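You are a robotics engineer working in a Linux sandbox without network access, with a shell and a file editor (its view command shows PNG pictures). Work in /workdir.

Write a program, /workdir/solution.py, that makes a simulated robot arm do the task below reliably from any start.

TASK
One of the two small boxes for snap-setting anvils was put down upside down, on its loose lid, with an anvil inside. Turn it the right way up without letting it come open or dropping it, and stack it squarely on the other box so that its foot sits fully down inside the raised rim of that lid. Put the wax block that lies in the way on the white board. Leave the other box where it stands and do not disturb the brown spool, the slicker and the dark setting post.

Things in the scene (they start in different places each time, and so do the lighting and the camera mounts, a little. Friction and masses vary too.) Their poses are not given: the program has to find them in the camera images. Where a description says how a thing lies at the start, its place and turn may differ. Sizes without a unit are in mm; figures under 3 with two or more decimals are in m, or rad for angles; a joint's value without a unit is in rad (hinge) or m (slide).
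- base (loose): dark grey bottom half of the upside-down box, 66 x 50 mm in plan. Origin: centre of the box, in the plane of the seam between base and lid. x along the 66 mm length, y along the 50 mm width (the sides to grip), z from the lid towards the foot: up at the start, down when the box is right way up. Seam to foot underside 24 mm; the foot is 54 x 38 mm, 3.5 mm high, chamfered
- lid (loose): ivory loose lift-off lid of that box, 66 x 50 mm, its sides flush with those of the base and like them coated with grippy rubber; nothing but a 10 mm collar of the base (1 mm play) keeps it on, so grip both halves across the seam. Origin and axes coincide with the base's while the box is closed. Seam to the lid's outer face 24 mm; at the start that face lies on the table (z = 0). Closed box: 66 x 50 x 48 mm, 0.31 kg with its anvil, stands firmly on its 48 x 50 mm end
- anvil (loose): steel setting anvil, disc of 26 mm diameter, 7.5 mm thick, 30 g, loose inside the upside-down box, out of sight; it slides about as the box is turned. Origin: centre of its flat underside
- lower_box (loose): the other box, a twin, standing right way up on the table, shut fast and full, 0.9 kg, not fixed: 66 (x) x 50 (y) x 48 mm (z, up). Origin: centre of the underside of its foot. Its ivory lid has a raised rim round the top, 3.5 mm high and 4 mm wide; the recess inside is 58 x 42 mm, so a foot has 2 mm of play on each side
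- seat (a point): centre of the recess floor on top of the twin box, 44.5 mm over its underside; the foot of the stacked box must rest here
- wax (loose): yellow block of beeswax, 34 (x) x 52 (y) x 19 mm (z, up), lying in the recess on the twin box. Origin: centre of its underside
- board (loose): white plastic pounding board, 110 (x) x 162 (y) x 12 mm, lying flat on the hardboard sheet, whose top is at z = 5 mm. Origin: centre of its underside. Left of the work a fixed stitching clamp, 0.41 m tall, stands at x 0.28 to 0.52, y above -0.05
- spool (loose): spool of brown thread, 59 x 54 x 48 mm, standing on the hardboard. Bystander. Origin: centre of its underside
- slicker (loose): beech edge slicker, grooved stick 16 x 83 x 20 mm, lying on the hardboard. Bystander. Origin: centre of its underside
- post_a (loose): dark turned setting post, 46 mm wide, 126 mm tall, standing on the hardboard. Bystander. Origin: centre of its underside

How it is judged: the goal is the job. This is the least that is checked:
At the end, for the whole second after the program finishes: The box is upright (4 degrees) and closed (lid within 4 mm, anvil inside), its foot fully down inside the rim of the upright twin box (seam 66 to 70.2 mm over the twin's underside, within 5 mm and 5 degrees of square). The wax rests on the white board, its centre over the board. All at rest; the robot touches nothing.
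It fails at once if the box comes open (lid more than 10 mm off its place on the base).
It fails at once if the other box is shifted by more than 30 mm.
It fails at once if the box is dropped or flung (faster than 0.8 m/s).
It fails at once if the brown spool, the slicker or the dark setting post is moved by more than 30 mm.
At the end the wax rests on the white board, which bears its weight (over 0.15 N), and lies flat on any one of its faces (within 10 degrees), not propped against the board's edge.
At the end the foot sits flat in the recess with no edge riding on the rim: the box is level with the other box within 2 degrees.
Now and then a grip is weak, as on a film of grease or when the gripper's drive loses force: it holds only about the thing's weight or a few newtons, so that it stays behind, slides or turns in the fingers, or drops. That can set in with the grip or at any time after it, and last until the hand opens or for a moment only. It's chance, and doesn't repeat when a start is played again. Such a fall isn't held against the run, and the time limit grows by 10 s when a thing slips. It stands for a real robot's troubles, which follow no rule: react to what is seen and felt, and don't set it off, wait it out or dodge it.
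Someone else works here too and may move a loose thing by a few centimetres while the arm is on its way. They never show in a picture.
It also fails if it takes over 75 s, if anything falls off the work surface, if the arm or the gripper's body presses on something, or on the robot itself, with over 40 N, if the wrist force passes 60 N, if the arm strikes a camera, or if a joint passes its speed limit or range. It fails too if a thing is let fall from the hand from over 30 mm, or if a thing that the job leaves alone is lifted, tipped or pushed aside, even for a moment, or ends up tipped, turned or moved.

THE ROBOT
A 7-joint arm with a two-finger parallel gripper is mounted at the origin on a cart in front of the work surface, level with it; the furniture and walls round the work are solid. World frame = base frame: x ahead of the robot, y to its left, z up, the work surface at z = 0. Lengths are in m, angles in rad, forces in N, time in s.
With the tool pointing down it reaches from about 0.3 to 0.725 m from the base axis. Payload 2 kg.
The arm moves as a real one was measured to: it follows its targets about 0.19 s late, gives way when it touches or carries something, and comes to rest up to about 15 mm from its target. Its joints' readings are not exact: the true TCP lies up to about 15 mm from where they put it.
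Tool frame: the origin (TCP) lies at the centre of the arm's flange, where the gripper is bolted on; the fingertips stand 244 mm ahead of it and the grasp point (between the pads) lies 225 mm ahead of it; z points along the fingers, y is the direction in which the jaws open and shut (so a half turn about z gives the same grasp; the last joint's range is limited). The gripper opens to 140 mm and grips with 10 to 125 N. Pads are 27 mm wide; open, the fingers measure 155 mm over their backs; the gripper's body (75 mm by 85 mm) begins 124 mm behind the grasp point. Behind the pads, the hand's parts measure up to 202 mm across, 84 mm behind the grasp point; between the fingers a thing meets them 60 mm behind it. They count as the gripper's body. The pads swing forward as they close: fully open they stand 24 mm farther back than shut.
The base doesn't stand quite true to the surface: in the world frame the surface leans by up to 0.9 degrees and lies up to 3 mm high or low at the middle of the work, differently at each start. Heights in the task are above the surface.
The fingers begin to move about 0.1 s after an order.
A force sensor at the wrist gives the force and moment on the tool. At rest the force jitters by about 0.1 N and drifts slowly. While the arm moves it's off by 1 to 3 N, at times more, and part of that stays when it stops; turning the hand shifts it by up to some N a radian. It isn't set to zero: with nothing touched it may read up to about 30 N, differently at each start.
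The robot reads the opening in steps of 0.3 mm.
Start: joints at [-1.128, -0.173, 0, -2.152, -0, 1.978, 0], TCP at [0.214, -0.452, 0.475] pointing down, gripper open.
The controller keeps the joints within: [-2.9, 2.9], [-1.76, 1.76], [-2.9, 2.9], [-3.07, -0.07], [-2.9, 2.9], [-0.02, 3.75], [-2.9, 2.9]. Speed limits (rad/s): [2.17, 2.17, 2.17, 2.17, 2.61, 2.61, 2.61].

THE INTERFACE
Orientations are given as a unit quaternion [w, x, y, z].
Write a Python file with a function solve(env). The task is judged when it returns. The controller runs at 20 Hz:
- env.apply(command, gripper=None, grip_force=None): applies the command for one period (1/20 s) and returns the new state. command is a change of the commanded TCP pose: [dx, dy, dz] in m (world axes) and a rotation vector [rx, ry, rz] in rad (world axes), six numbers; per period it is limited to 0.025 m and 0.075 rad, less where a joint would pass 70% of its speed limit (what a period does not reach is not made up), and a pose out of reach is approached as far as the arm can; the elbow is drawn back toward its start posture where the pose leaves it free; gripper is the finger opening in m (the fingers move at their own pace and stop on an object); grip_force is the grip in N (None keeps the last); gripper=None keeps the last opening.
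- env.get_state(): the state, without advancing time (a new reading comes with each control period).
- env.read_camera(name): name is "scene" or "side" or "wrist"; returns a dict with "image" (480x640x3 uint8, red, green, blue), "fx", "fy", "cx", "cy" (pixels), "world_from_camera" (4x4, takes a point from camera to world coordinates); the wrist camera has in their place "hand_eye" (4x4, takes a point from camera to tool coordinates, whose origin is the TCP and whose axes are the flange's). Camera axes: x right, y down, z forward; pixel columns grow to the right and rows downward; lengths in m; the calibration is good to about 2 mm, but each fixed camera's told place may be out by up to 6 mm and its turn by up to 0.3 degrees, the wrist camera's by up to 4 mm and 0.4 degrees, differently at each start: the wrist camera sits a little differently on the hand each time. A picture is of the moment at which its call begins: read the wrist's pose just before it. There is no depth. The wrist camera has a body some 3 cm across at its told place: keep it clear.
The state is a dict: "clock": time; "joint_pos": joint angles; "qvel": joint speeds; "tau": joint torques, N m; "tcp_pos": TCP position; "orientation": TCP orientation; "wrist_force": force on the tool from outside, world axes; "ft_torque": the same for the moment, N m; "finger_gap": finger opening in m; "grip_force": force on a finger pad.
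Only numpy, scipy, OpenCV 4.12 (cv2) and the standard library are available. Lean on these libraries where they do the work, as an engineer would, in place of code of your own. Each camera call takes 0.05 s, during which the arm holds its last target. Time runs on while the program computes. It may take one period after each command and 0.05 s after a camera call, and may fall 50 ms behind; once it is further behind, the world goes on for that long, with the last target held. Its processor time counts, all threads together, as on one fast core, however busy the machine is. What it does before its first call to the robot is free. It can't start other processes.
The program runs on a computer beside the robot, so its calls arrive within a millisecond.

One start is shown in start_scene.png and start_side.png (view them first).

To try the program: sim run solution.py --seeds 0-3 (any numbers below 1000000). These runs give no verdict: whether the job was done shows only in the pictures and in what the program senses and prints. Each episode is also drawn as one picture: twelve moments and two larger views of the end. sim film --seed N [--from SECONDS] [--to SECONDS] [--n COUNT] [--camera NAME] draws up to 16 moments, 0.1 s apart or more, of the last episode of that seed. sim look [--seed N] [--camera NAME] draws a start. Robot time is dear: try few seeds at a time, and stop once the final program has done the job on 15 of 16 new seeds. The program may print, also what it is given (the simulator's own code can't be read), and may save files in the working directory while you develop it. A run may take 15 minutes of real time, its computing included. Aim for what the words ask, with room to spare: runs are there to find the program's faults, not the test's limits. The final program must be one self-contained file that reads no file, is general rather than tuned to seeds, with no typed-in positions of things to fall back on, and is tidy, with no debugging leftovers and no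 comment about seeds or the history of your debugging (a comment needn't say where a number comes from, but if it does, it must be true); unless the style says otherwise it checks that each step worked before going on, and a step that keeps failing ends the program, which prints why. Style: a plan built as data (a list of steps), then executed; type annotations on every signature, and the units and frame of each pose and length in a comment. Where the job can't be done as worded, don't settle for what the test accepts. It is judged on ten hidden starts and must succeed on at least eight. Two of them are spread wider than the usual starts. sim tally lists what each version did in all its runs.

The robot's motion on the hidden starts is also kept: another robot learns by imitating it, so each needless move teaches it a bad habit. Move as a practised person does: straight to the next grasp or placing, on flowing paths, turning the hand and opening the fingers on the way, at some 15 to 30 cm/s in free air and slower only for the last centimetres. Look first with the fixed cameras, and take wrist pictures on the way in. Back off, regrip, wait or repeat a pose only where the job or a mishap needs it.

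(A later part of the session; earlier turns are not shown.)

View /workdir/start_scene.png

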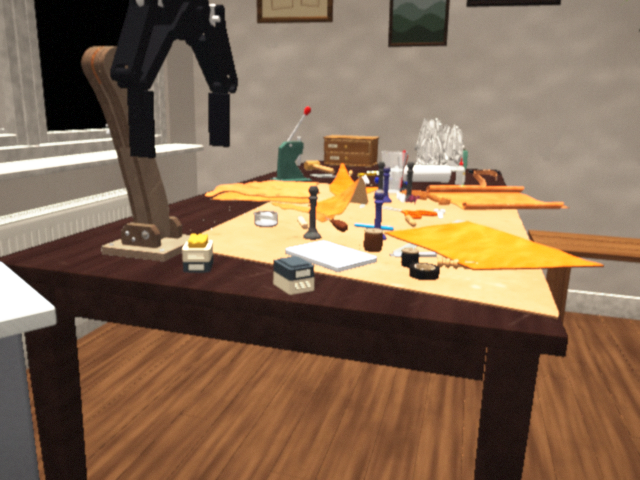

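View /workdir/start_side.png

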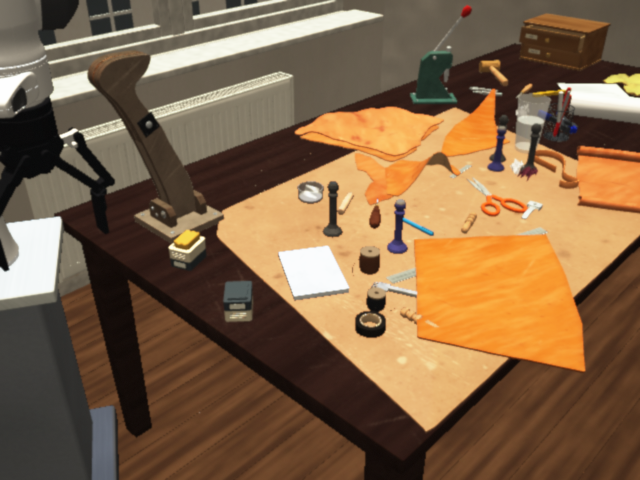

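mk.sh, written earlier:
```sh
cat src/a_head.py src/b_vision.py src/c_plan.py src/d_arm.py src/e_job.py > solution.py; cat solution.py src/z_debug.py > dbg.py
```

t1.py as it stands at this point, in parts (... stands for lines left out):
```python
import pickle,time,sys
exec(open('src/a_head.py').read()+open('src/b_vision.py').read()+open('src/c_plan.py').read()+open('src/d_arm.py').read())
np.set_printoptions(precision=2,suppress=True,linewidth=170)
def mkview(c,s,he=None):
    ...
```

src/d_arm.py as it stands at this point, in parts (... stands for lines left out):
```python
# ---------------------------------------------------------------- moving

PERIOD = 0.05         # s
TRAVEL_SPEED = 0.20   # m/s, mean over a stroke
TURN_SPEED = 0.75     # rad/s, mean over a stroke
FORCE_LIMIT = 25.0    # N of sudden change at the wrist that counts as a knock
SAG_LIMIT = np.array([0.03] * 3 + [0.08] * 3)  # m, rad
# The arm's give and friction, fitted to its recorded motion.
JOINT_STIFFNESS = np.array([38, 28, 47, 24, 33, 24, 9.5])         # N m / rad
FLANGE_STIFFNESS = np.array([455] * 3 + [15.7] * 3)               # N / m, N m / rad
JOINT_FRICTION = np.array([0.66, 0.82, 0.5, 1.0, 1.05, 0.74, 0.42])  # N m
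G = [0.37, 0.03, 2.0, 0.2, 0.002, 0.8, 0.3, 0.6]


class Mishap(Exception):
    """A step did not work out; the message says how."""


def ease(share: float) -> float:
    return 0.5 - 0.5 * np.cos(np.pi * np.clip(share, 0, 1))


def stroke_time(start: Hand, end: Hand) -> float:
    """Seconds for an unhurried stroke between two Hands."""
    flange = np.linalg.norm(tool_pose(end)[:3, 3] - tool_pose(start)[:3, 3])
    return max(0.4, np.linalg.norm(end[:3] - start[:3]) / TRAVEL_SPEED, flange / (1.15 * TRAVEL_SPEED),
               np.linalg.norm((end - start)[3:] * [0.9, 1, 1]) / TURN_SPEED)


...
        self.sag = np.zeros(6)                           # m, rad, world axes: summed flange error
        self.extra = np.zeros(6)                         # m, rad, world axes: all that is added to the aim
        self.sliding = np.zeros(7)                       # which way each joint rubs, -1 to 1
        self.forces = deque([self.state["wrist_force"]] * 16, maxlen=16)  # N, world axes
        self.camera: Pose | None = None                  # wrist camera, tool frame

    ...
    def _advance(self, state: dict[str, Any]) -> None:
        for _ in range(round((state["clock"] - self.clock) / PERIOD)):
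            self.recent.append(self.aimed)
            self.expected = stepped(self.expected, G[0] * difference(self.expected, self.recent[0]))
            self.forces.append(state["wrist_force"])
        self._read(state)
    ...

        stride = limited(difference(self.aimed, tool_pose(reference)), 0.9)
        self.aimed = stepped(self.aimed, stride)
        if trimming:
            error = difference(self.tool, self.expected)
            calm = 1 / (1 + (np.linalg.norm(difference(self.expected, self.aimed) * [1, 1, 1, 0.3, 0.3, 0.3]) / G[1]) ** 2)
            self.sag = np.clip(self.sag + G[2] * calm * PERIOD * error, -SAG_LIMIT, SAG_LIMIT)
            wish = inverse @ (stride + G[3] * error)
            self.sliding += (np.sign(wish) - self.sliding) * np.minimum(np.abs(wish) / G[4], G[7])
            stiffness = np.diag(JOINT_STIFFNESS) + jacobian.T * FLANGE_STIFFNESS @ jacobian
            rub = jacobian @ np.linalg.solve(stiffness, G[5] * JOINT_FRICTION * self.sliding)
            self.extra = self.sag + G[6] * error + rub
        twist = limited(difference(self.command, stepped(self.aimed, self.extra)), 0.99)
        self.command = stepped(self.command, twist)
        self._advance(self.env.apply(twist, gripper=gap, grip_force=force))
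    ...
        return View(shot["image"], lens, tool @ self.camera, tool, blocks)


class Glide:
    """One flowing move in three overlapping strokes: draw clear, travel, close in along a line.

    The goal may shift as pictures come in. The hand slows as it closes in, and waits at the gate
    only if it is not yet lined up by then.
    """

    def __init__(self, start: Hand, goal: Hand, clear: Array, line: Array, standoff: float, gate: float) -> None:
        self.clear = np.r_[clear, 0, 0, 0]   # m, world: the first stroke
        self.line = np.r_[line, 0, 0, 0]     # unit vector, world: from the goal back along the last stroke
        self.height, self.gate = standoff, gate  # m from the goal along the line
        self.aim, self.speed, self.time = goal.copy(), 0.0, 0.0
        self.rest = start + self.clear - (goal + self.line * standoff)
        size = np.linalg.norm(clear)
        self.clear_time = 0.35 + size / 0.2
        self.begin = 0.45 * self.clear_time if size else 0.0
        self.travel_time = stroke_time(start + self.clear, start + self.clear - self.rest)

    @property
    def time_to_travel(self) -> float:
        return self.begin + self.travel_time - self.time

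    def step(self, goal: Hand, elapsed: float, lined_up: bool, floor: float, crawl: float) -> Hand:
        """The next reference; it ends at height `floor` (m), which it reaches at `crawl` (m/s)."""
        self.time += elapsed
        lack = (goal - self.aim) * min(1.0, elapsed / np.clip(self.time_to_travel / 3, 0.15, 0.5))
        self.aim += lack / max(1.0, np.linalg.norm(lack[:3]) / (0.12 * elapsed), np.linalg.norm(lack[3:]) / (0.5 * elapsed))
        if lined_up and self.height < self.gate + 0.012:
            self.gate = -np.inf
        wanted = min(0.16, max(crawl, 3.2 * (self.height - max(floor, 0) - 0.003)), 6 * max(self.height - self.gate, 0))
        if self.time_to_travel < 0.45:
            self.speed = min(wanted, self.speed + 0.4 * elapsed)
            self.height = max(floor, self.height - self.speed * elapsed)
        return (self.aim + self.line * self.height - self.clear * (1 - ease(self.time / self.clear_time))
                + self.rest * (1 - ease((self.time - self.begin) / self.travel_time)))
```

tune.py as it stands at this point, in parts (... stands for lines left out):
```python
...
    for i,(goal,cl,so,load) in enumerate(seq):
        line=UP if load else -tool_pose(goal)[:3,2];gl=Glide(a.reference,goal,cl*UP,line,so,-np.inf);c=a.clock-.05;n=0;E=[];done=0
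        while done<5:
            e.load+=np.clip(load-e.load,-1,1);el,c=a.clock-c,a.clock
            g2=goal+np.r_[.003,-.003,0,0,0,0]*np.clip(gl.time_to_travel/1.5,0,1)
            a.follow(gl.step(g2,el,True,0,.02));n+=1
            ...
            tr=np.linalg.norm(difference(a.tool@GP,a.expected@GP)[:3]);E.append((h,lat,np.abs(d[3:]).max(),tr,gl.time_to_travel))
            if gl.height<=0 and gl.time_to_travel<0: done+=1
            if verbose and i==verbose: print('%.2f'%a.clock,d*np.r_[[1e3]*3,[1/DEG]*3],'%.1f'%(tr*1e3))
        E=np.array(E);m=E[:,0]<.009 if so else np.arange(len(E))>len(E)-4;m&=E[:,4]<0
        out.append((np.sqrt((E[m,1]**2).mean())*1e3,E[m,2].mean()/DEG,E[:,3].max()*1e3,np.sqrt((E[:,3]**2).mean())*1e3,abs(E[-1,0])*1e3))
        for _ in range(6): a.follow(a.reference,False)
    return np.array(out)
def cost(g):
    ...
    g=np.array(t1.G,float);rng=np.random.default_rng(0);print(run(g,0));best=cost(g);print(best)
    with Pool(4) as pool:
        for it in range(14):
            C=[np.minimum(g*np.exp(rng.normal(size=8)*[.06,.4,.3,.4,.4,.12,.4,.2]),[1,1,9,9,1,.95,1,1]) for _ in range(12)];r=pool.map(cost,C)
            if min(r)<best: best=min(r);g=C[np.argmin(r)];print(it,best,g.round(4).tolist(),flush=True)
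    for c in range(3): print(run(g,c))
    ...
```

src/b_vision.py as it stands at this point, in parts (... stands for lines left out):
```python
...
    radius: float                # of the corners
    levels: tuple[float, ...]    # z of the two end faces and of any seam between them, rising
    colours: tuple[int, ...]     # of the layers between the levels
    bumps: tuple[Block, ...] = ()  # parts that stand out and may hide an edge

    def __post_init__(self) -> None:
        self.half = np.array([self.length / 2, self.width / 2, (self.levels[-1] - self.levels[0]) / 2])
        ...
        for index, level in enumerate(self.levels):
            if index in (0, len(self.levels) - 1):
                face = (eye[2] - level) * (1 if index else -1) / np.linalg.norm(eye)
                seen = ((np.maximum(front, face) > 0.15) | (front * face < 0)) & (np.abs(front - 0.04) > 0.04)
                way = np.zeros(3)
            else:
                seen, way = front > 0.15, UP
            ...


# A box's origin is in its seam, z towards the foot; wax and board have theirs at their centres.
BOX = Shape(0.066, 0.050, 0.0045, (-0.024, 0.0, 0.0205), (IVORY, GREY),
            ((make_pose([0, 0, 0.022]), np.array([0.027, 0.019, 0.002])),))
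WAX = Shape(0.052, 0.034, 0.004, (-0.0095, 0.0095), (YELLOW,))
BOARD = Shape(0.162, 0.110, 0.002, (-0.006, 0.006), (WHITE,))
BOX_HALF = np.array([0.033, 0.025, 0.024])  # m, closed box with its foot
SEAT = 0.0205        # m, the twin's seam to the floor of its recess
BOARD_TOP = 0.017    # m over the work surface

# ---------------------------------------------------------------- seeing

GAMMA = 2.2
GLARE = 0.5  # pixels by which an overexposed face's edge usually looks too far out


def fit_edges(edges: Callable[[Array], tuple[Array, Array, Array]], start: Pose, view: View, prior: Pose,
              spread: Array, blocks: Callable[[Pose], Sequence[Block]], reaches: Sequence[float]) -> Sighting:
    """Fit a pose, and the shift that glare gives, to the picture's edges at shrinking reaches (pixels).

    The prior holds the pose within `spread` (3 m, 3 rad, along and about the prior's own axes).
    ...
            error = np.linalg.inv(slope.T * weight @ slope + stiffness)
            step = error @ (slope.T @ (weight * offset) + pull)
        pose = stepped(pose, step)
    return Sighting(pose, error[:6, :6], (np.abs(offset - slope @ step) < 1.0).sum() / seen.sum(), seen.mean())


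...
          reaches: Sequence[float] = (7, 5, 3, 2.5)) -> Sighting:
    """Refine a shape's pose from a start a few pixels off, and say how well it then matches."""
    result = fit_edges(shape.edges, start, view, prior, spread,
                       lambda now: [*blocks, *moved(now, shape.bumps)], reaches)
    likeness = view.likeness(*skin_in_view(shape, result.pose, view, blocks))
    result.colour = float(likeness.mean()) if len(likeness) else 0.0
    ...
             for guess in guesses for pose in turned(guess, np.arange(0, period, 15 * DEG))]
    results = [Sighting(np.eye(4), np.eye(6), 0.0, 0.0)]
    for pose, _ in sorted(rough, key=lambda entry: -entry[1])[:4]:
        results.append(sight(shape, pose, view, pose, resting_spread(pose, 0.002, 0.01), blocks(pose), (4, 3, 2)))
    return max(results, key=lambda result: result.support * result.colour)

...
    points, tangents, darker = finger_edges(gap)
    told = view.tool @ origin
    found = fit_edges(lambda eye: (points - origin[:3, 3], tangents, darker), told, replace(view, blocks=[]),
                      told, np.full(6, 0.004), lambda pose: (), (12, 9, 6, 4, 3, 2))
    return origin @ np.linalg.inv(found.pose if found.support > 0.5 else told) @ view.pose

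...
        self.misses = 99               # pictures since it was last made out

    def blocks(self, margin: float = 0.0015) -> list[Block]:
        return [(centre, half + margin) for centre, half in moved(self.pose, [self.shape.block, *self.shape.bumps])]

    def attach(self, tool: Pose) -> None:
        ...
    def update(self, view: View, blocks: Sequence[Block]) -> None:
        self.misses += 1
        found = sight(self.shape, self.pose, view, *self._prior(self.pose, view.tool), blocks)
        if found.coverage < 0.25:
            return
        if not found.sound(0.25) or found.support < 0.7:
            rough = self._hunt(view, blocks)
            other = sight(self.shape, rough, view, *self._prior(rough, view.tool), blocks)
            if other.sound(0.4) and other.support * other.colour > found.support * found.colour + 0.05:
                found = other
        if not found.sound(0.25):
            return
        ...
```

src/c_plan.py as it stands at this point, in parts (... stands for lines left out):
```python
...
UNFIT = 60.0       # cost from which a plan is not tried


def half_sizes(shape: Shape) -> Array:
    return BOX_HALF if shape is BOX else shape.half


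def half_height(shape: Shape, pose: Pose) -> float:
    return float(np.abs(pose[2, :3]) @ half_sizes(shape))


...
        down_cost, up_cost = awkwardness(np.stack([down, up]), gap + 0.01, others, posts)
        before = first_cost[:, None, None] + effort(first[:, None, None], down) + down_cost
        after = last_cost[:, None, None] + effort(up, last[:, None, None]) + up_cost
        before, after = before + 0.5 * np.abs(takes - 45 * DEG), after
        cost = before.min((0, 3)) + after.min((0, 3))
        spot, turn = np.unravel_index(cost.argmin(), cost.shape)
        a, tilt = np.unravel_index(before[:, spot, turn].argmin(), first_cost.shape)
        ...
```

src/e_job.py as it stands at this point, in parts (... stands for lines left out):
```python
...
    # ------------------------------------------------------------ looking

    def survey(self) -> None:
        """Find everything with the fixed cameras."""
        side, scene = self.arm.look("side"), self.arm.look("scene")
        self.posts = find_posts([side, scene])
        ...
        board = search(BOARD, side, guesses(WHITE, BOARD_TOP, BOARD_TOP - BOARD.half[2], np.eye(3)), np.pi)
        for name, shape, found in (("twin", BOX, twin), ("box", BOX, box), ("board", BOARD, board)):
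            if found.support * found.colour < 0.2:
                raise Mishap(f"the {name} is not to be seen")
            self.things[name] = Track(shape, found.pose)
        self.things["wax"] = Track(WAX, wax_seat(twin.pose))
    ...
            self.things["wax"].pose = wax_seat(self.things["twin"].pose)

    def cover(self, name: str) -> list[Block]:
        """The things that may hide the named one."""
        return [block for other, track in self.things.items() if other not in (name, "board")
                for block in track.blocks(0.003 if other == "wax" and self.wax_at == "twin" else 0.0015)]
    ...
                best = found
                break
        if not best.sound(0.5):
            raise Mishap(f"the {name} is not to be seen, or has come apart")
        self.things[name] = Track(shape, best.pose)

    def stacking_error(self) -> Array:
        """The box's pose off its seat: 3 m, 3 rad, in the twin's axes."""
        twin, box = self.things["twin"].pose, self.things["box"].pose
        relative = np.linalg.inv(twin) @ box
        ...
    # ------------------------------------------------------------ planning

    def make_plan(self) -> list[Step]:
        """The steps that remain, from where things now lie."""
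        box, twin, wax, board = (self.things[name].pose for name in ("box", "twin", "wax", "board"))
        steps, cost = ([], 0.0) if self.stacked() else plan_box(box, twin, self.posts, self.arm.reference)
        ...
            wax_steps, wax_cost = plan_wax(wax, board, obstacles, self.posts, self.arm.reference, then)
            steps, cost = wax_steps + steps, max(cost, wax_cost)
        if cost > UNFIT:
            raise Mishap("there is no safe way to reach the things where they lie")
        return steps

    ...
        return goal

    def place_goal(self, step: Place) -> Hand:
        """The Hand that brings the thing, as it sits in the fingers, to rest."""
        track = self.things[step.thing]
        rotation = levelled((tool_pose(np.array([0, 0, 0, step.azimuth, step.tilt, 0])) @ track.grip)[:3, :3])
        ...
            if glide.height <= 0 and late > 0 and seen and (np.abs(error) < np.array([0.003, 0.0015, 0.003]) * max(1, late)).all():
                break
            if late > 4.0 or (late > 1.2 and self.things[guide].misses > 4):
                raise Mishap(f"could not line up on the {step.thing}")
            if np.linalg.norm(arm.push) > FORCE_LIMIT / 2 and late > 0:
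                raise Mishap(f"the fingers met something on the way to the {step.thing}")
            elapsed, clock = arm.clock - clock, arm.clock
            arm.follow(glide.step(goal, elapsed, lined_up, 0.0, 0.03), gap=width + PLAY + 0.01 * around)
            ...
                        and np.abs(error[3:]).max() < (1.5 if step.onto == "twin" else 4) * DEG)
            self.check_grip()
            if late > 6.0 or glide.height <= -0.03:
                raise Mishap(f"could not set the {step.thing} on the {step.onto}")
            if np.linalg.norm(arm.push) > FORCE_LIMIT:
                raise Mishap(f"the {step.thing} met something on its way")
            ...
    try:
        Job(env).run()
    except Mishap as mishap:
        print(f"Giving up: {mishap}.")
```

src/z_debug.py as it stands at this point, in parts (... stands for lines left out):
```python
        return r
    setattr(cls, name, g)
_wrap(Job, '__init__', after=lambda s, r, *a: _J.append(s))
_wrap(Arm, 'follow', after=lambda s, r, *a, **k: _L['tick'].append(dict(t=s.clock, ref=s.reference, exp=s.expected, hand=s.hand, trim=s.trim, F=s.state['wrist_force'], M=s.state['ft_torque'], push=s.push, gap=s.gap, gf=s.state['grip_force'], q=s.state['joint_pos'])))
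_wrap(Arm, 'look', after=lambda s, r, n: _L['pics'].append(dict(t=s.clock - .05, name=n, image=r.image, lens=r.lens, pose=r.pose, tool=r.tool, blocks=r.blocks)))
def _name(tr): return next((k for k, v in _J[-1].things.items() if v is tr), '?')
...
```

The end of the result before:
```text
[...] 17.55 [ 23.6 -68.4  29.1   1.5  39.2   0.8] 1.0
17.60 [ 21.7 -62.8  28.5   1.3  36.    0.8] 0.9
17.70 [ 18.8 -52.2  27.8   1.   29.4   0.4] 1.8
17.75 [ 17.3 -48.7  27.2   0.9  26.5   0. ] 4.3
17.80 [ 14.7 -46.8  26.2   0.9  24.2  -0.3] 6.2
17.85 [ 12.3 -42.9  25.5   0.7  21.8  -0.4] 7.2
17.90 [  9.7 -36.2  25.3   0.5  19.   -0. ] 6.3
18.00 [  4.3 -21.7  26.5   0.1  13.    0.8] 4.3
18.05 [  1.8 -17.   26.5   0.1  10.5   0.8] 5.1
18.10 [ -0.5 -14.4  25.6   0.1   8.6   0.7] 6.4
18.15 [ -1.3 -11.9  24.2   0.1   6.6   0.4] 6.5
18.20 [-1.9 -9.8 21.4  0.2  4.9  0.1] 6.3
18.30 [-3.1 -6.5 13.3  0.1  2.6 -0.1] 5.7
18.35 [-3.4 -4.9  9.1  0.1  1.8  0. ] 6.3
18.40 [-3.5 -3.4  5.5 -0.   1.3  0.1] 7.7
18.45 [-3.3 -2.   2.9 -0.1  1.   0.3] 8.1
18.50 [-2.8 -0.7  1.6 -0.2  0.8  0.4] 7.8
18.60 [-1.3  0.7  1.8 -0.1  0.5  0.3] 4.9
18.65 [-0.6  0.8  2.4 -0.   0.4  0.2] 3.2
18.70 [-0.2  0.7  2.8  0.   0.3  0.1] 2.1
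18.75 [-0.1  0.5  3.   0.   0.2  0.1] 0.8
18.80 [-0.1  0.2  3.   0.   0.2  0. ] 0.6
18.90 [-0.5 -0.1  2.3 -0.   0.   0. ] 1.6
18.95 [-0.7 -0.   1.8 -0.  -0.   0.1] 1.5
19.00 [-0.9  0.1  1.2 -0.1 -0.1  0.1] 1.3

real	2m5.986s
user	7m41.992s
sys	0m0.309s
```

```bash
cd /workdir; python3 - <<'E'
s=open('src/d_arm.py').read()
s=s.replace('''    return 0.5 - 0.5 * np.cos(np.pi * np.clip(share, 0, 1))
''','''    """From 0 to 1 as the share of a stroke's time does, at an even speed with soft ends."""
    half, ramp = np.clip(min(share, 1 - share), 0, 1), 0.35
    rise = min(half, ramp)
    way = ((rise - ramp / np.pi * np.sin(np.pi * rise / ramp)) / 2 + half - rise) / (1 - ramp)
    return way if share < 0.5 else 1 - way
''').replace("TURN_SPEED = 0.75 ","TURN_SPEED = 0.62 ").replace("TRAVEL_SPEED = 0.20","TRAVEL_SPEED = 0.18").replace("[0.9, 1, 1]","[0.85, 1, 1]")
s=s.replace('''            rub = jacobian @ np.linalg.solve(stiffness, G[5] * JOINT_FRICTION * self.sliding)
            self.extra = self.sag + G[6] * error + rub
''','''            damping = np.diag(JOINT_DAMPING) + jacobian.T * FLANGE_DAMPING @ jacobian
            speed = inverse @ difference(self.expected, self.aimed) / G[8]
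            weight = -self.load * np.r_[UP, np.cross(GRASP_REACH * self.tool[:3, 2], UP)]
            torque = G[5] * JOINT_FRICTION * self.sliding + damping @ speed - jacobian.T @ weight
            self.extra = self.sag + G[6] * error + jacobian @ (np.linalg.solve(stiffness, torque) - G[9] * speed)
''').replace('''JOINT_FRICTION = np''','''JOINT_DAMPING = np.array([4.2, 6.3, 5.2, 5.2, 3.1, 2.1, 1.05])    # N m s / rad
FLANGE_DAMPING = np.array([44] * 3 + [2.2] * 3)                   # N s / m, N m s / rad
JOINT_FRICTION = np''').replace("G = [0.37, 0.03, 2.0, 0.2, 0.002, 0.8, 0.3, 0.6]","G = [0.4, 0.04, 1.5, 0.2, 0.002, 0.8, 0.5, 0.6,0.22,0.11]")
s=s.replace('''        self.forces = deque([''','''        self.load = 0.0                                  # N, weight in the fingers
        self.forces = deque([''')
s=s.replace("self.time_to_travel < 0.45","self.time_to_travel < 0.55")
open('src/d_arm.py','w').write(s)
s=open('tune.py').read()
s=s.replace("el,c=a.clock-c,a.clock","a.load=load;now=a.clock+.025*(n%6==5);el,c=now-c,now").replace("n%5==0","n%6==0").replace("size=8)*[.06,.4,.3,.4,.4,.12,.4,.2]),[1,1,9,9,1,.95,1,1]","size=10)*[.04,.3,.25,.3,.3,.08,.3,.15,.1,.05]),[1,1,9,9,1,.95,1,1,1,1]").replace("m&=E[:,4]<0","m&=E[:,4]<-.2").replace("done<5","done<7").replace("range(14)","range(20)").replace("a.follow(a.reference,False)","a.follow(a.reference,False)")
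open('tune.py','w').write(s)
E
export OMP_NUM_THREADS=1 OPENBLAS_NUM_THREADS=1; time python3 tune.py
```

```text
[[ 0.598  0.078  3.629  1.871  0.748]
 [ 1.886  0.137 12.999  5.34   0.466]
 [ 0.941  0.125  6.735  3.8    0.32 ]
 [ 1.025  0.197  6.374  3.312  0.941]
 [ 1.966  0.201  5.221  3.256  0.511]
 [ 1.414  0.184  7.459  3.947  0.514]]
2.9540742803205973
0 2.7170883040031986 [0.3902, 0.0405, 0.8388, 0.1873, 0.0014, 0.7545, 0.4247, 0.5722, 0.2292, 0.1159]
1 2.426217351295517 [0.3889, 0.0221, 0.7132, 0.2295, 0.0012, 0.8412, 0.5737, 0.5593, 0.2187, 0.1102]
2 2.3975338793018786 [0.3731, 0.0237, 1.0282, 0.2495, 0.0011, 0.7506, 0.5417, 0.5576, 0.2589, 0.1137]
6 2.3703905579088107 [0.3913, 0.0162, 0.9088, 0.1909, 0.0009, 0.7101, 0.5224, 0.5562, 0.2579, 0.1106]
7 2.3247311813556397 [0.3871, 0.0141, 0.6117, 0.1773, 0.0007, 0.7545, 0.3966, 0.5331, 0.252, 0.1138]
9 2.2549646030240544 [0.3899, 0.0112, 0.5162, 0.205, 0.0005, 0.7773, 0.4446, 0.6348, 0.2436, 0.1199]
10 2.215220986451364 [0.3805, 0.0097, 0.5517, 0.1682, 0.0004, 0.7657, 0.5117, 0.7069, 0.2574, 0.1172]
[[ 0.479  0.05   3.861  1.822  0.486]
 [ 1.304  0.162 11.368  4.737  0.5  ]
 [ 0.736  0.1    6.942  3.485  0.247]
 [ 0.877  0.218  5.624  3.272  1.382]
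 [ 1.094  0.091  5.738  3.152  0.437]
 [ 0.669  0.123  6.563  3.515  0.448]]
[[0.632 0.123 8.558 3.082 0.159]
 [0.617 0.158 7.727 3.001 0.108]
 [0.886 0.268 8.352 4.169 0.725]
 [0.903 0.163 6.708 4.187 0.082]
 [0.609 0.185 7.701 4.456 0.251]
 [0.517 0.12  7.335 4.1   0.242]]
[[0.856 0.093 4.6   2.263 0.491]
 [2.914 0.136 8.584 3.915 0.877]
 [0.407 0.175 8.662 3.815 0.927]
 [1.642 0.283 8.837 4.259 0.851]
 [2.16  0.176 8.113 3.793 1.554]
 [0.688 0.276 6.029 4.088 0.018]]
17.60 [  49.7 -150.2  -34.7    2.9   90.1   -0. ] 0.5
17.65 [  49.6 -150.1  -35.     2.9   90.1    0. ] 0.4
17.70 [  49.6 -150.1  -35.1    2.9   90.1    0. ] 0.6
17.75 [  49.8 -150.1  -34.8    2.9   90.1    0. ] 0.9
17.80 [  50.  -150.3  -33.9    2.9   90.1    0. ] 1.8
17.90 [  50.7 -151.   -28.2    2.9   90.    -0.1] 4.6
17.95 [  51.  -151.4  -22.8    2.8   90.    -0.1] 6.6
18.00 [  51.3 -151.8  -16.6    2.8   90.    -0.2] 4.9
18.05 [  51.5 -152.    -9.2    2.8   90.    -0.2] 4.5
18.10 [  51.7 -152.2   -1.     2.8   89.9   -0.2] 3.5
18.15 [  52.1 -152.1    7.5    2.8   89.8   -0.2] 2.2
18.25 [  54.6 -151.1   21.8    2.8   89.    -0.5] 3.2
18.30 [  55.3 -150.    26.9    2.7   88.3   -0.6] 4.8
18.35 [  54.8 -148.9   30.7    2.7   87.8   -0.5] 5.6
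18.40 [  53.4 -147.1   32.7    2.7   87.1   -0.3] 5.6
18.45 [  51.9 -145.    33.1    2.7   86.2   -0.1] 4.9
18.50 [  50.6 -142.6   32.3    2.7   85.     0.1] 3.6
18.60 [  48.6 -136.9   28.9    2.7   81.6    0.3] 1.6
18.65 [  47.6 -133.3   27.3    2.7   79.4    0.4] 2.6
18.70 [  45.8 -130.9   27.2    2.6   77.4    0.5] 2.4
18.75 [  44.5 -127.3   27.1    2.5   75.1    0.5] 2.3
18.80 [  43.2 -123.2   27.6    2.5   72.4    0.6] 1.8
18.85 [  41.7 -119.    28.6    2.4   69.8    0.6] 0.9
18.95 [  38.3 -109.5   30.9    2.2   64.2    0.6] 1.9
19.00 [  36.4 -104.4   31.8    2.2   61.3    0.7] 2.9
19.05 [  33.7 -100.9   32.9    2.1   58.9    0.6] 4.2
19.10 [ 32.1 -96.2  33.2   2.   56.3   0.6] 4.7
19.15 [ 30.9 -90.7  32.9   1.9  53.5   0.6] 4.5
19.20 [ 29.7 -85.4  32.3   1.8  50.6   0.6] 4.2
19.30 [ 26.9 -75.3  31.    1.7  45.    0.6] 3.7
19.35 [ 25.2 -70.3  30.4   1.6  42.1   0.6] 3.1
19.40 [ 22.8 -67.3  30.2   1.6  39.8   0.6] 3.2
19.45 [ 21.3 -63.3  30.2   1.4  37.2   0.5] 3.0
19.50 [ 20.4 -58.4  30.4   1.3  34.4   0.5] 2.5
19.55 [ 19.7 -54.3  30.6   1.2  31.6   0.3] 2.0
19.65 [ 17.9 -47.5  30.4   1.   26.3  -0.3] 2.6
19.70 [ 16.2 -44.2  29.7   0.9  23.8  -0.6] 4.0
19.75 [ 13.5 -41.7  28.5   0.9  21.8  -0.7] 4.5
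19.80 [ 10.6 -36.4  27.9   0.7  19.4  -0.3] 4.1
19.85 [  8.  -29.6  28.1   0.4  16.7   0.2] 3.5
19.90 [  5.7 -23.9  28.8   0.2  14.1   0.5] 3.9
20.00 [  2.7 -16.   29.5   0.1   9.5   0.6] 4.5
20.05 [  1.7 -13.3  28.6   0.1   7.5   0.5] 5.1
20.10 [  0.4 -11.8  26.4   0.2   6.    0.3] 5.1
20.15 [ -0.2 -10.1  23.7   0.1   4.6   0.2] 5.0
20.20 [-0.7 -8.2 20.4  0.1  3.5  0.1] 4.5
20.25 [-1.  -6.5 16.8  0.   2.5  0.1] 3.9
20.35 [-1.1 -4.  10.1 -0.1  1.3  0.1] 4.0
20.40 [-0.8 -3.   7.7 -0.1  1.   0.1] 4.2
20.45 [-0.5 -2.1  6.  -0.1  0.7  0.2] 4.5
20.50 [-0.2 -1.4  5.  -0.1  0.5  0.2] 4.0
20.55 [ 0.1 -1.   4.7 -0.1  0.4  0.1] 3.1
20.60 [ 0.4 -0.7  4.8 -0.1  0.3  0.1] 1.9
20.70 [ 0.7 -0.6  5.  -0.   0.1 -0.1] 0.8
20.75 [ 0.7 -0.5  4.8  0.   0.1 -0.1] 1.6
20.80 [ 0.6 -0.5  4.4  0.   0.  -0.1] 1.9
20.85 [ 0.4 -0.4  3.8 -0.  -0.  -0.1] 2.2
20.90 [ 0.3 -0.2  3.  -0.  -0.1 -0.1] 2.0
20.95 [ 0.2 -0.   2.2 -0.  -0.1 -0. ] 1.6
21.05 [ 0.3  0.3  0.9 -0.  -0.1 -0. ] 0.8
21.10 [ 0.5  0.4  0.4  0.  -0.1 -0.1] 0.8

real	3m30.237s
user	13m6.928s
sys	0m0.258s
```

```bash
cd /workdir; python3 - <<'E'
s=open('src/d_arm.py').read()
s=s.replace("G = [0.4, 0.04, 1.5, 0.2, 0.002, 0.8, 0.5, 0.6,0.22,0.11]\n","")
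s=s.replace("G[0] * diff","0.38 * diff")
a=s.index('        if trimming:');b=s.index('        twist = limited(')
s=s[:a]+'''        if trimming:
            self._trim(jacobian, inverse, stride)
'''+s[b:]
s=s.replace('''    def halt(''','''    def _trim(self, jacobian: Array, inverse: Array, stride: Array) -> None:
        """Lead the aim by what friction, damping and load will hold the arm back, and feed back the rest."""
        error, lag = difference(self.tool, self.expected), difference(self.expected, self.aimed)
        calm = 1 / (1 + (np.linalg.norm(lag * [1, 1, 1, 0.3, 0.3, 0.3]) / 0.015) ** 2)
        self.sag = np.clip(self.sag + 1.2 * calm * PERIOD * error, -SAG_LIMIT, SAG_LIMIT)
        wish, speed = inverse @ (stride + 0.2 * error), inverse @ lag / 0.25
        self.sliding += (np.sign(wish) - self.sliding) * np.minimum(np.abs(wish) / 0.0007, 0.6)
        stiffness = np.diag(JOINT_STIFFNESS) + jacobian.T * FLANGE_STIFFNESS @ jacobian
        damping = np.diag(JOINT_DAMPING) + jacobian.T * FLANGE_DAMPING @ jacobian
        bearing = self.load * np.r_[UP, np.cross(GRASP_REACH * self.tool[:3, 2], UP)]
        torque = 0.77 * JOINT_FRICTION * self.sliding + damping @ speed + jacobian.T @ bearing
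        self.extra = self.sag + 0.5 * error + jacobian @ (np.linalg.solve(stiffness, torque) - 0.115 * speed)

    def halt(''')
a=s.index('class Glide')
s=s[:a]+'''class Glide:
    """One flowing move in three overlapping strokes: draw clear, travel, close in along a line.

    The goal may shift as pictures come in. The hand slows as it closes in, and waits at the gate
    only if it is not yet lined up by then.
    """

    def __init__(self, arm: Arm, goal: Hand, clear: Array, line: Array, standoff: float, gate: float,
                 floor: float, crawl: float) -> None:
        self.clear = np.r_[clear, 0, 0, 0]  # m, world: the first stroke
        self.line = np.r_[line, 0, 0, 0]    # unit vector, world: from the goal back along the last stroke
        self.height, self.gate, self.floor = standoff, gate, floor  # m from the goal along the line
        self.crawl, self.speed = crawl, 0.0  # m/s along the line: on arrival, and now
        self.aim, self.begun, self.time = goal.copy(), arm.clock, 0.0
        start = arm.reference + self.clear
        self.rest = start - (goal + self.line * standoff)
        size = np.linalg.norm(clear)
        self.clear_time = 0.5 + size / 0.2
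        self.delay = 0.35 * self.clear_time if size else 0.0
        self.travel_time = stroke_time(start, start - self.rest)

    @property
    def late(self) -> float:
        """Seconds since the travel ended; negative before."""
        return self.time - self.delay - self.travel_time

    def step(self, goal: Hand, clock: float, lined_up: bool) -> Hand:
        """The reference for the given time."""
        elapsed = max(clock - self.begun - self.time, 1e-3)
        self.time += elapsed
        lack = (goal - self.aim) * min(1.0, elapsed / np.clip(-self.late / 3, 0.15, 0.5))
        self.aim += lack / max(1.0, np.linalg.norm(lack[:3]) / (0.12 * elapsed), np.linalg.norm(lack[3:]) / (0.5 * elapsed))
        wanted = np.clip(3.0 * (self.height - (0.004 if self.floor < 0 else 0.0)), self.crawl, 0.16)
        if not lined_up and self.height > self.gate - 0.002:
            wanted = min(wanted, 4 * max(self.height - self.gate, 0))
        if self.late > -0.6:
            self.speed = min(wanted, self.speed + 0.3 * elapsed)
            self.height = max(self.floor, self.height - self.speed * elapsed)
        return (self.aim + self.line * self.height - self.clear * (1 - ease(self.time / self.clear_time))
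                + self.rest * (1 - ease((self.time - self.delay) / self.travel_time)))


'''
s=s.replace("FORCE_LIMIT = 25.0    # N of sudden change at the wrist that counts as a knock\n","")
s=s.replace('''says how."""

''','''says how."""


class Slip(Mishap):
    """The held thing does not sit in the fingers as it should."""

''',1)
open('src/d_arm.py','w').write(s)

s=open('src/b_vision.py').read()
s=s.replace('''    bumps: tuple[Block, ...] = ()  # parts that stand out and may hide an edge
''','''    size: Array                  # half sizes of the whole thing, from its origin
    bumps: tuple[Block, ...] = ()  # parts that stand out and may hide an edge
    soft: bool = False           # its edges are rounded off: only the outline shows, and roughly
''')
s=s.replace('''                seen = ((np.maximum(front, face) > 0.15) | (front * face < 0)) & (np.abs(front - 0.04) > 0.04)
''','''                crease = (np.maximum(front, face) > 0.15) & (not self.soft)
                seen = (crease | (front * face < 0)) & (np.abs(front - 0.04) > 0.04)
''')
a=s.index('BOX = Shape');b=s.index('SEAT =')
s=s[:a]+'''BOX_HALF = np.array([0.033, 0.025, 0.024])
BOX = Shape(0.066, 0.050, 0.0045, (-0.024, 0.0, 0.0205), (IVORY, GREY), BOX_HALF,
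            ((make_pose([0, 0, 0.022]), np.array([0.027, 0.019, 0.002])),))
WAX = Shape(0.049, 0.0325, 0.004, (-0.007, 0.007), (YELLOW,), np.array([0.026, 0.0165, 0.0095]), soft=True)
BOARD = Shape(0.162, 0.110, 0.002, (-0.006, 0.006), (WHITE,), np.array([0.081, 0.055, 0.006]))
'''+s[b:]
s=s.replace("reaches: Sequence[float]) -> Sighting:\n    \"\"\"Fit a pose,","reaches: Sequence[float]) -> Sighting:\n    \"\"\"Fit a pose,")
s=s.replace("(np.abs(offset - slope @ step) < 1.0).sum()","(np.abs(offset - slope @ step) < 0.4 * reach).sum()")
s=s.replace("lambda now: [*blocks, *moved(now, shape.bumps)], reaches)","lambda now: [*blocks, *moved(now, shape.bumps)], np.maximum(reaches, 2.5 + 2 * shape.soft))")
s=s.replace("(12, 9, 6, 4, 3, 2))","(12, 9, 6, 4, 3, 2.5))").replace("(4, 3, 2)))","(4, 3, 2.5)))")
s=s.replace("        if found.coverage < 0.25:\n            return\n","        if found.coverage < 0.2:\n            return\n").replace("found.sound(0.25)","found.sound(0.2)")
s=s.replace("[(centre, half + margin) for centre, half in moved(self.pose, [self.shape.block, *self.shape.bumps])]","[(self.pose, self.shape.size + margin)] if self.shape.soft else [\n            (centre, half + margin) for centre, half in moved(self.pose, [self.shape.block, *self.shape.bumps])]")
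open('src/b_vision.py','w').write(s)
s=open('src/c_plan.py').read()
s=s.replace('''def half_sizes(shape: Shape) -> Array:
    return BOX_HALF if shape is BOX else shape.half


''','').replace("half_sizes(shape)","shape.size").replace("WAX.half","WAX.size")
s=s.replace('''        before, after = before + 0.5 * np.abs(takes - 45 * DEG), after
''','''        before += 0.5 * np.abs(takes - 45 * DEG)
''')
open('src/c_plan.py','w').write(s)
E
cat > src/e_job.py <<'E'
# ---------------------------------------------------------------- the job

GRIP_FORCE = {"box": 70.0, "wax": 25.0}  # N
WEIGHT = {"box": 3.0, "wax": 0.3}        # N
LOOK_EVERY = 0.35  # s between wrist pictures
TOUCH = 3.5        # N of upward push that tells a thing has been set down
KNOCK = 15.0       # N of sudden push that tells the hand has run into something
ATTEMPTS = 6       # mishaps after which the program gives up
STACKED = make_pose([0, 0, -SEAT - BOX_HALF[2]])  # the stacked box, in the twin's frame
WAX_SEAT = make_pose([0, 0, -SEAT - WAX.size[2]])  # the wax in the recess, in the twin's frame
FACES = {          # the ways each thing can lie, up to a turn about the vertical
    "box": [np.eye(3), DOWN, about("y", QUARTER), about("x", QUARTER)],
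    "wax": [np.eye(3), about("x", QUARTER), about("y", QUARTER)]}


@dataclass(frozen=True)
class Landing:
    """How a thing is set down: heights in m over its resting place."""
    standoff: float  # at which it travels there
    gate: float      # that it passes only when lined up
    slack: float     # m, level distance that counts as lined up
    skew: float      # rad, turn that counts as lined up


LANDINGS = {"table": Landing(0.032, 0.016, 0.006, 4 * DEG),
            "board": Landing(0.060, 0.020, 0.008, 4 * DEG),
            "twin": Landing(0.030, 0.008, 0.0012, 1.2 * DEG)}


class Job:
    def __init__(self, env: Any) -> None:
        self.arm = Arm(env)
        self.things: dict[str, Track] = {}
        self.posts = np.zeros((0, 2))  # m, world x and y
        self.wax_at = "twin"           # or "board" or "elsewhere"
        self.held: str | None = None
        self.first_grip = np.eye(4)    # the held thing in the tool frame, as it was taken
        self.ground = np.zeros(3)      # m, world: the table under the box where it last lay on it
        self.clear = np.zeros(3)       # m, world: how to draw clear before the next travel
        self.looked = 0.0              # s, clock at the last wrist picture

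    # ------------------------------------------------------------ looking

    def survey(self) -> None:
        """Find everything with the fixed cameras."""
        side, scene = self.arm.look("side"), self.arm.look("scene")
        self.posts = find_posts([side, scene])

        def wax_block(pose: Pose) -> list[Block]:
            return [(pose @ WAX_SEAT, WAX.size + 0.003)]

        def guesses(colour: int, top: float, height: float, rotation: Array) -> list[Pose]:
            return [make_pose([*point[:2], height], rotation) for point in colour_patches(side, colour, top)[:4]]

        twin = search(BOX, side, guesses(YELLOW, 0.058, BOX_HALF[2], DOWN), np.pi, wax_block)
        box = search(BOX, side, guesses(GREY, 0.042, BOX_HALF[2], np.eye(3)), np.pi,
                     lambda pose: [(twin.pose, BOX_HALF), *wax_block(twin.pose)])
        board = search(BOARD, side, guesses(WHITE, BOARD_TOP, BOARD_TOP - BOARD.size[2], np.eye(3)), np.pi)
        for name, shape, found in (("twin", BOX, twin), ("box", BOX, box), ("board", BOARD, board)):
            if found.support * found.colour < 0.2:
                raise Mishap(f"the {name} is not to be seen")
            self.things[name] = Track(shape, found.pose)
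        self.things["wax"] = Track(WAX, twin.pose @ WAX_SEAT)
        self.ground = box.pose[:3, 3] - UP * BOX_HALF[2]

    def watch(self, names: Sequence[str]) -> None:
        """Take a wrist picture and update the named things from it."""
        self.looked = self.arm.clock
        view = self.arm.look("wrist")
        for track in self.things.values():
            track.predict(view.tool)
        for name in names:
            self.things[name].update(view, self.cover(name))
        if self.wax_at == "twin":
            self.things["wax"].pose = self.things["twin"].pose @ WAX_SEAT

    def cover(self, name: str) -> list[Block]:
        """The things that may hide the named one."""
        return [block for other, track in self.things.items() if other not in (name, "board") for block in track.blocks()]

    def find_again(self, name: str) -> None:
        """Find a thing that is not where it was thought to be, on whichever face it lies."""
        shape = self.things[name].shape
        twin = self.things["twin"].pose[:3, 3]
        for camera in ("wrist", "side", "scene"):
            view = self.arm.look(camera)
            floor = twin[2] - BOX_HALF[2] if camera == "wrist" else 0.0
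            guesses = []
            for rotation, lift in product(FACES[name], (0.0, 0.046) + (0.012,) * (name == "wax")):
                height = floor + lift + half_height(shape, make_pose([0, 0, 0], rotation))
                for point in colour_patches(view, shape.colours[-1], height + 0.005)[:3]:
                    if (lift > 0.04) == (np.linalg.norm((point - twin)[:2]) < 0.035):
                        guesses.append(make_pose([*point[:2], height], rotation))
            found = search(shape, view, guesses, 2 * np.pi if name == "box" else np.pi, lambda pose: self.cover(name))
            if found.sound(0.5) and found.support * found.colour > 0.5:
                self.things[name] = Track(shape, found.pose)
                return
        raise Mishap(f"the {name} is not to be seen, or has come apart")

    def stacking_error(self) -> Array:
        """The box's pose off its seat: 3 m, 3 rad, in the twin's axes."""
        relative = np.linalg.inv(self.things["twin"].pose) @ self.things["box"].pose
        if relative[0, 0] < 0:
            relative = relative @ make_pose([0, 0, 0], about("z", np.pi))
        return difference(STACKED, relative)

    def stacked(self) -> bool:
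        return bool((np.abs(self.stacking_error()) < [0.004, 0.0035, 0.002, 2.5 * DEG, 2.5 * DEG, 5 * DEG]).all())

    def locate_wax(self) -> str:
        """What the wax lies on, by its last known pose."""
        wax = self.things["wax"].pose
        on_board = carry(np.linalg.inv(self.things["board"].pose), wax[:3, 3])
        if (np.abs(on_board[:2]) < BOARD.size[:2] - 0.015).all() and np.abs(wax[2, :3]).max() > 0.99:
            return "board"
        in_recess = difference(self.things["twin"].pose @ WAX_SEAT, wax)[:3]
        return "twin" if np.linalg.norm(in_recess[:2]) < 0.008 and abs(wax[2, 2]) > 0.9 else "elsewhere"

    # ------------------------------------------------------------ planning

    def make_plan(self) -> list[Step]:
        """The steps that remain, from where things now lie."""
        box, twin, wax, board = (self.things[name].pose for name in ("box", "twin", "wax", "board"))
        steps, cost = ([], 0.0) if self.stacked() else plan_box(box, twin, self.posts, self.arm.reference)
        if self.wax_at != "board":
            then = np.r_[box[:3, 3], steps[0].azimuth, steps[0].tilt, 0.0] if steps else self.arm.reference
            obstacles = [(box, BOX_HALF)] + [(twin, BOX_HALF)] * (wax[2, 3] < twin[2, 3] + 0.015)
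            wax_steps, wax_cost = plan_wax(wax, board, obstacles, self.posts, self.arm.reference, then)
            steps, cost = wax_steps + steps, max(cost, wax_cost)
        if cost > UNFIT:
            raise Mishap("there is no safe way to reach the things where they lie")
        return steps

    def grasp_goal(self, step: Pick) -> Hand:
        track = self.things[step.thing]
        axis = jaw_axis(track.pose)
        azimuth = step.azimuth + wrap(heading(track.pose[:3, axis]) + QUARTER - step.azimuth, np.pi)
        goal = np.r_[track.pose[:3, 3], azimuth, step.tilt, 0.0]
        ahead, tips = tool_pose(goal)[:3, 2], tip_reach(2 * track.shape.size[axis]) - GRASP_REACH
        if step.thing == "box":
            goal[:3] += ahead * (BOX_BITE - tips)
        else:  # the fingers' lowest corner stays clear of the rim or of the ground
            lowest = 0.0075 if self.wax_at == "twin" else 0.005
            goal[:3] += UP * (lowest + PAD[0] / 2 * abs(np.sin(step.tilt)) - half_height(WAX, track.pose)) - ahead * tips
        return goal

    def place_goal(self, step: Place) -> Hand:
        """The Hand that brings the thing, as it sits in the fingers, to rest."""
        track = self.things[step.thing]
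        rotation = levelled((tool_pose(np.array([0, 0, 0, step.azimuth, step.tilt, 0])) @ track.grip)[:3, :3])
        rest = half_height(track.shape, make_pose([0, 0, 0], rotation))
        if step.onto == "twin":
            pose = self.things["twin"].pose @ STACKED
            if pose[:3, 0] @ rotation[:, 0] < 0:
                pose = pose @ make_pose([0, 0, 0], about("z", np.pi))
        elif step.onto == "board":
            pose = make_pose(carry(self.things["board"].pose, np.array([*step.spot, BOARD.size[2] + rest])), rotation)
        else:
            pose = make_pose(self.ground + [*step.spot, rest], rotation)
        return hand_of(pose @ np.linalg.inv(track.grip), step.azimuth)

    def headroom(self, goal: Hand) -> float:
        """The least height (m, world) at which the grasp point may travel to the goal, given the posts."""
        path = np.linspace(self.arm.reference[:2], goal[:2], 20)[2:-2]
        near = len(self.posts) and cKDTree(self.posts).query(path)[0].min() < 0.075
        return POST_TOP + 0.06 if near else 0.0

    # ------------------------------------------------------------ acting

    def drive(self, glide: Glide, goal: Hand, lined_up: bool, names: Sequence[str], gap: float | None = None) -> None:
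        """One period of a glide. A picture halts the orders for a period, so they run ahead of it by half."""
        due = self.arm.clock + 1.5 * PERIOD > self.looked + LOOK_EVERY
        self.arm.follow(glide.step(goal, self.arm.clock + PERIOD * (1.5 if due else 1.0), lined_up), gap=gap)
        if due:
            self.watch(names)

    def pick(self, step: Pick) -> None:
        arm, track = self.arm, self.things[step.thing]
        guide = "twin" if step.thing == "wax" and self.wax_at == "twin" else step.thing
        width, goal = 2 * track.shape.size[jaw_axis(track.pose)], self.grasp_goal(step)
        line = -tool_pose(goal * [1, 1, 1, 1, 0.4, 1])[:3, 2]
        straddling = np.linalg.norm(goal[:3] - arm.reference[:3]) < 0.025 and abs(goal[3] - arm.reference[3]) < 8 * DEG
        if straddling:  # the open fingers only swing over
            glide = Glide(arm, goal, np.zeros(3), line, 0.0, -np.inf, 0.0, 0.03)
        else:
            gate = (half_height(track.shape, track.pose) + (0.025 if step.thing == "box" else 0.012)) / line[2]
            headroom = self.headroom(goal)
            clear = self.clear + UP * max(0.0, headroom - arm.reference[2] - self.clear[2])
            glide = Glide(arm, goal, clear, line, max(gate + 0.04, (headroom - goal[2]) / line[2]), gate, 0.0, 0.03)
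        while True:
            goal = self.grasp_goal(step)
            error = goal - arm.hand
            across = abs(error[:3] @ arm.tool[:3, 1])
            aside = np.linalg.norm(error[:3] - line * (error[:3] @ line))
            seen = self.things[guide].misses < 2
            allowance = max(1.0, glide.late / 1.2)
            if glide.height <= 0 and seen and across < 0.002 * allowance and np.linalg.norm(error[:3]) < 0.004 * allowance \
                    and np.abs(error[3:]).max() < 3 * DEG:
                break
            if glide.late > 4.0 or (glide.late > 0.5 and self.things[guide].misses > 4):
                raise Mishap(f"could not line up on the {step.thing}")
            if np.linalg.norm(arm.push) > KNOCK:
                raise Mishap(f"the fingers met something on the way to the {step.thing}")
            self.drive(glide, goal, seen and across < 0.006 and aside < 0.012 and abs(error[3]) < 5 * DEG,
                       sorted({"twin", guide}), width + PLAY + 0.008 * straddling)
        arm.set_fingers(0.0, GRIP_FORCE[step.thing])
        self.held, arm.load = step.thing, WEIGHT[step.thing]
        if step.thing == "wax":
            self.wax_at = "elsewhere"
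        elif np.linalg.norm((track.pose - self.things["twin"].pose)[:2, 3]) > 0.05:
            self.ground = track.pose[:3, 3] - UP * half_height(BOX, track.pose)
        track.attach(arm.tool)
        self.watch([step.thing])
        self.first_grip = track.grip
        if abs(arm.gap - width) > 0.004:
            self.release()
            raise Mishap(f"the fingers did not close on the {step.thing}'s sides")

    def holding(self) -> bool:
        """Whether the fingers are still kept apart by the thing."""
        track = self.things[self.held]
        return self.arm.gap > 2 * track.shape.size[np.abs(track.grip[1, :3]).argmax()] - 0.008

    def slipping(self) -> bool:
        track = self.things[self.held]
        slip = difference(self.first_grip, track.grip)
        return track.misses > 1 or np.linalg.norm(slip[:3]) > 0.005 or np.linalg.norm(slip[3:]) > 8 * DEG

    def place(self, step: Place, hurried: bool = False) -> None:
        """Carry the held thing to its place and let go; hurried, it is not lifted or watched for slip."""
        arm, goal, landing = self.arm, self.place_goal(step), LANDINGS[step.onto]
        standoff, gate = max(landing.standoff, self.headroom(goal) * (step.thing == "wax") - goal[2]), landing.gate
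        lift = max(goal[2] + standoff - arm.reference[2], 0.035 if step.thing == "box" else 0.045)
        if hurried:
            lift, standoff = 0.0, max(arm.reference[2] - goal[2], 0.0)
        elif np.linalg.norm((goal - arm.reference)[:3]) < 0.015 and step.onto == "twin":  # only to be seated again
            lift, standoff = 0.012, 0.012
        glide = Glide(arm, goal, UP * lift, UP, standoff, gate, -0.012 if hurried else -0.025, 0.02)
        names = [step.thing] + [step.onto] * (step.onto != "table")
        while not ((glide.height < gate + 0.004 or hurried) and glide.late > -0.3 and arm.push[2] > TOUCH):
            goal = self.place_goal(step)
            error, allowance = goal - arm.hand, max(1.0, glide.late / 1.5)
            lined_up = (np.linalg.norm(error[:2]) < landing.slack * allowance and np.abs(error[3:]).max() < landing.skew * allowance
                        and (self.things[names[-1]].misses < 2 or step.onto != "twin" and (hurried or glide.late > 0.7)))
            if not self.holding():
                raise Slip(f"the {step.thing} is gone from the fingers")
            if step.thing == "box" and self.slipping() and not hurried and glide.late < -0.5:
                raise Slip("the box is slipping")
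            if glide.height <= glide.floor and (hurried or self.slipping()):
                break
            if glide.late > 5.0 or glide.height <= glide.floor or np.linalg.norm(arm.push) > KNOCK:
                raise Mishap(f"could not set the {step.thing} on the {step.onto}")
            self.drive(glide, goal, lined_up, names)
        arm.halt()
        arm.follow(arm.reference, False)
        if step.onto == "twin":
            self.watch(names)
            if not self.stacked() and not self.slipping():
                raise Mishap("the foot is not down in the recess")
        self.release()
        if step.thing == "wax":
            self.watch(["wax"])
            self.wax_at = self.locate_wax()
            if self.wax_at != "board" or self.things["wax"].misses:
                raise Mishap("the wax does not lie flat on the board")

    def release(self) -> None:
        arm = self.arm
        self.things[self.held].detach(arm.tool)
        self.held = None
        arm.set_fingers(arm.gap + PLAY, enough=arm.gap + PLAY / 2)
        arm.load, self.clear = 0.0, 0.055 * UP - 0.025 * arm.tool[:3, 2]

    def put_down(self) -> None:
        """Set the slipping box on the table at once, on the face that is nearest to it."""
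        arm = self.arm
        way = (self.things["twin"].pose[:3, 3] - self.ground)[:2]
        length = np.linalg.norm(way)
        run = np.clip((self.things["box"].pose[:3, 3] - self.ground)[:2] @ way / length, 0, max(length - 0.11, 0))
        arm.halt()
        self.place(Place("box", "table", *arm.reference[3:5], tuple(way * run / length)), hurried=True)

    def withdraw(self, names: Sequence[str] = ()) -> None:
        """Draw the open hand up and back, watching the named things."""
        arm, way = self.arm, 0.045 * UP - 0.045 * self.arm.tool[:3, 2]
        glide = Glide(arm, arm.reference + np.r_[way, 0, 0, 0], way, UP, 0.0, -np.inf, 0.0, 0.0)
        while glide.time < glide.clear_time + 0.15:
            self.drive(glide, glide.aim, True, names)
        self.clear = np.zeros(3)

    def recover(self, mishap: Mishap, plan: list[Step]) -> list[Step]:
        """Bring things to a known state after the plan's first step failed; returns the new plan."""
        name = plan[0].thing if plan else "box"
        if self.held and self.holding():
            if not isinstance(mishap, Slip):
                return plan
            self.put_down()
            self.watch(["box"])
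            if not self.things["box"].misses:
                return self.make_plan()
        if self.held:
            self.release()
        self.arm.halt()
        self.withdraw(["twin"])
        self.find_again(name)
        if name == "wax":
            self.wax_at = self.locate_wax()
        return self.make_plan()

    def run(self) -> None:
        self.survey()
        self.watch(["twin"])
        plan, trouble = self.make_plan(), None
        for _ in range(ATTEMPTS + 1):
            try:
                if trouble:
                    plan = self.recover(trouble, plan)
                while plan:
                    (self.pick if isinstance(plan[0], Pick) else self.place)(plan[0])
                    plan.pop(0)
                if self.clear.any():
                    self.withdraw(["box", "twin"])
                if self.things["box"].misses > 1 and not trouble or not self.stacked():
                    raise Mishap("the box does not sit in the twin's rim")
                print("Done: the wax is on the board and the box is stacked.")
                return
            except Mishap as mishap:
                print(f"At {self.arm.clock:.1f} s: {mishap}.")
                trouble = mishap
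        raise Mishap(f"after {ATTEMPTS} more tries {trouble}")


def solve(env: Any) -> None:
    try:
        Job(env).run()
    except Mishap as mishap:
        print(f"Giving up: {mishap}.")
E
sed -i "s/exp=s.expected, hand=s.hand, trim=s.trim/exp=hand_of(s.expected,s.reference[3]), hand=s.hand, trim=s.sag/" src/z_debug.py; sed -i 's/WAX.half/WAX.size/' t1.py; sh mk.sh; sim run dbg.py --seeds 1
```

```text
seed 1: ran (1.85 s, 0.25 s of it while the program computed)
  peaks (forces smoothed over 0.04 s; joint_speed as a share of its limit): {'wrist_N': 0.05, 'joint_speed': 0.0}
  printed:
    Traceback (most recent call last):
      File "/workdir/dbg.py", line 1310, in solve
        try: _solve(env)
             ~~~~~~^^^^^
      File "/workdir/dbg.py", line 1271, in solve
        Job(env).run()
        ~~~~~~~~~~~~^^
      File "/workdir/dbg.py", line 1249, in run
        plan, trouble = self.make_plan(), None
                        ~~~~~~~~~~~~~~^^
      File "/workdir/dbg.py", line 1063, in make_plan
        obstacles = [(box, BOX_HALF)] + [(twin, BOX_HALF)] * (wax[2, 3] < twin[2, 3] + 0.015)
                                        ~~~~~~~~~~~~~~~~~~~^~~~~~~~~~~~~~~~~~~~~~~~~~~~~~~~~~
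    TypeError: can't multiply sequence by non-int of type 'numpy.bool'
    
    end 0.3 [ -94.6  166.9   43.5 -176.1   36.4   -0.1]
    log 1
1 run
```

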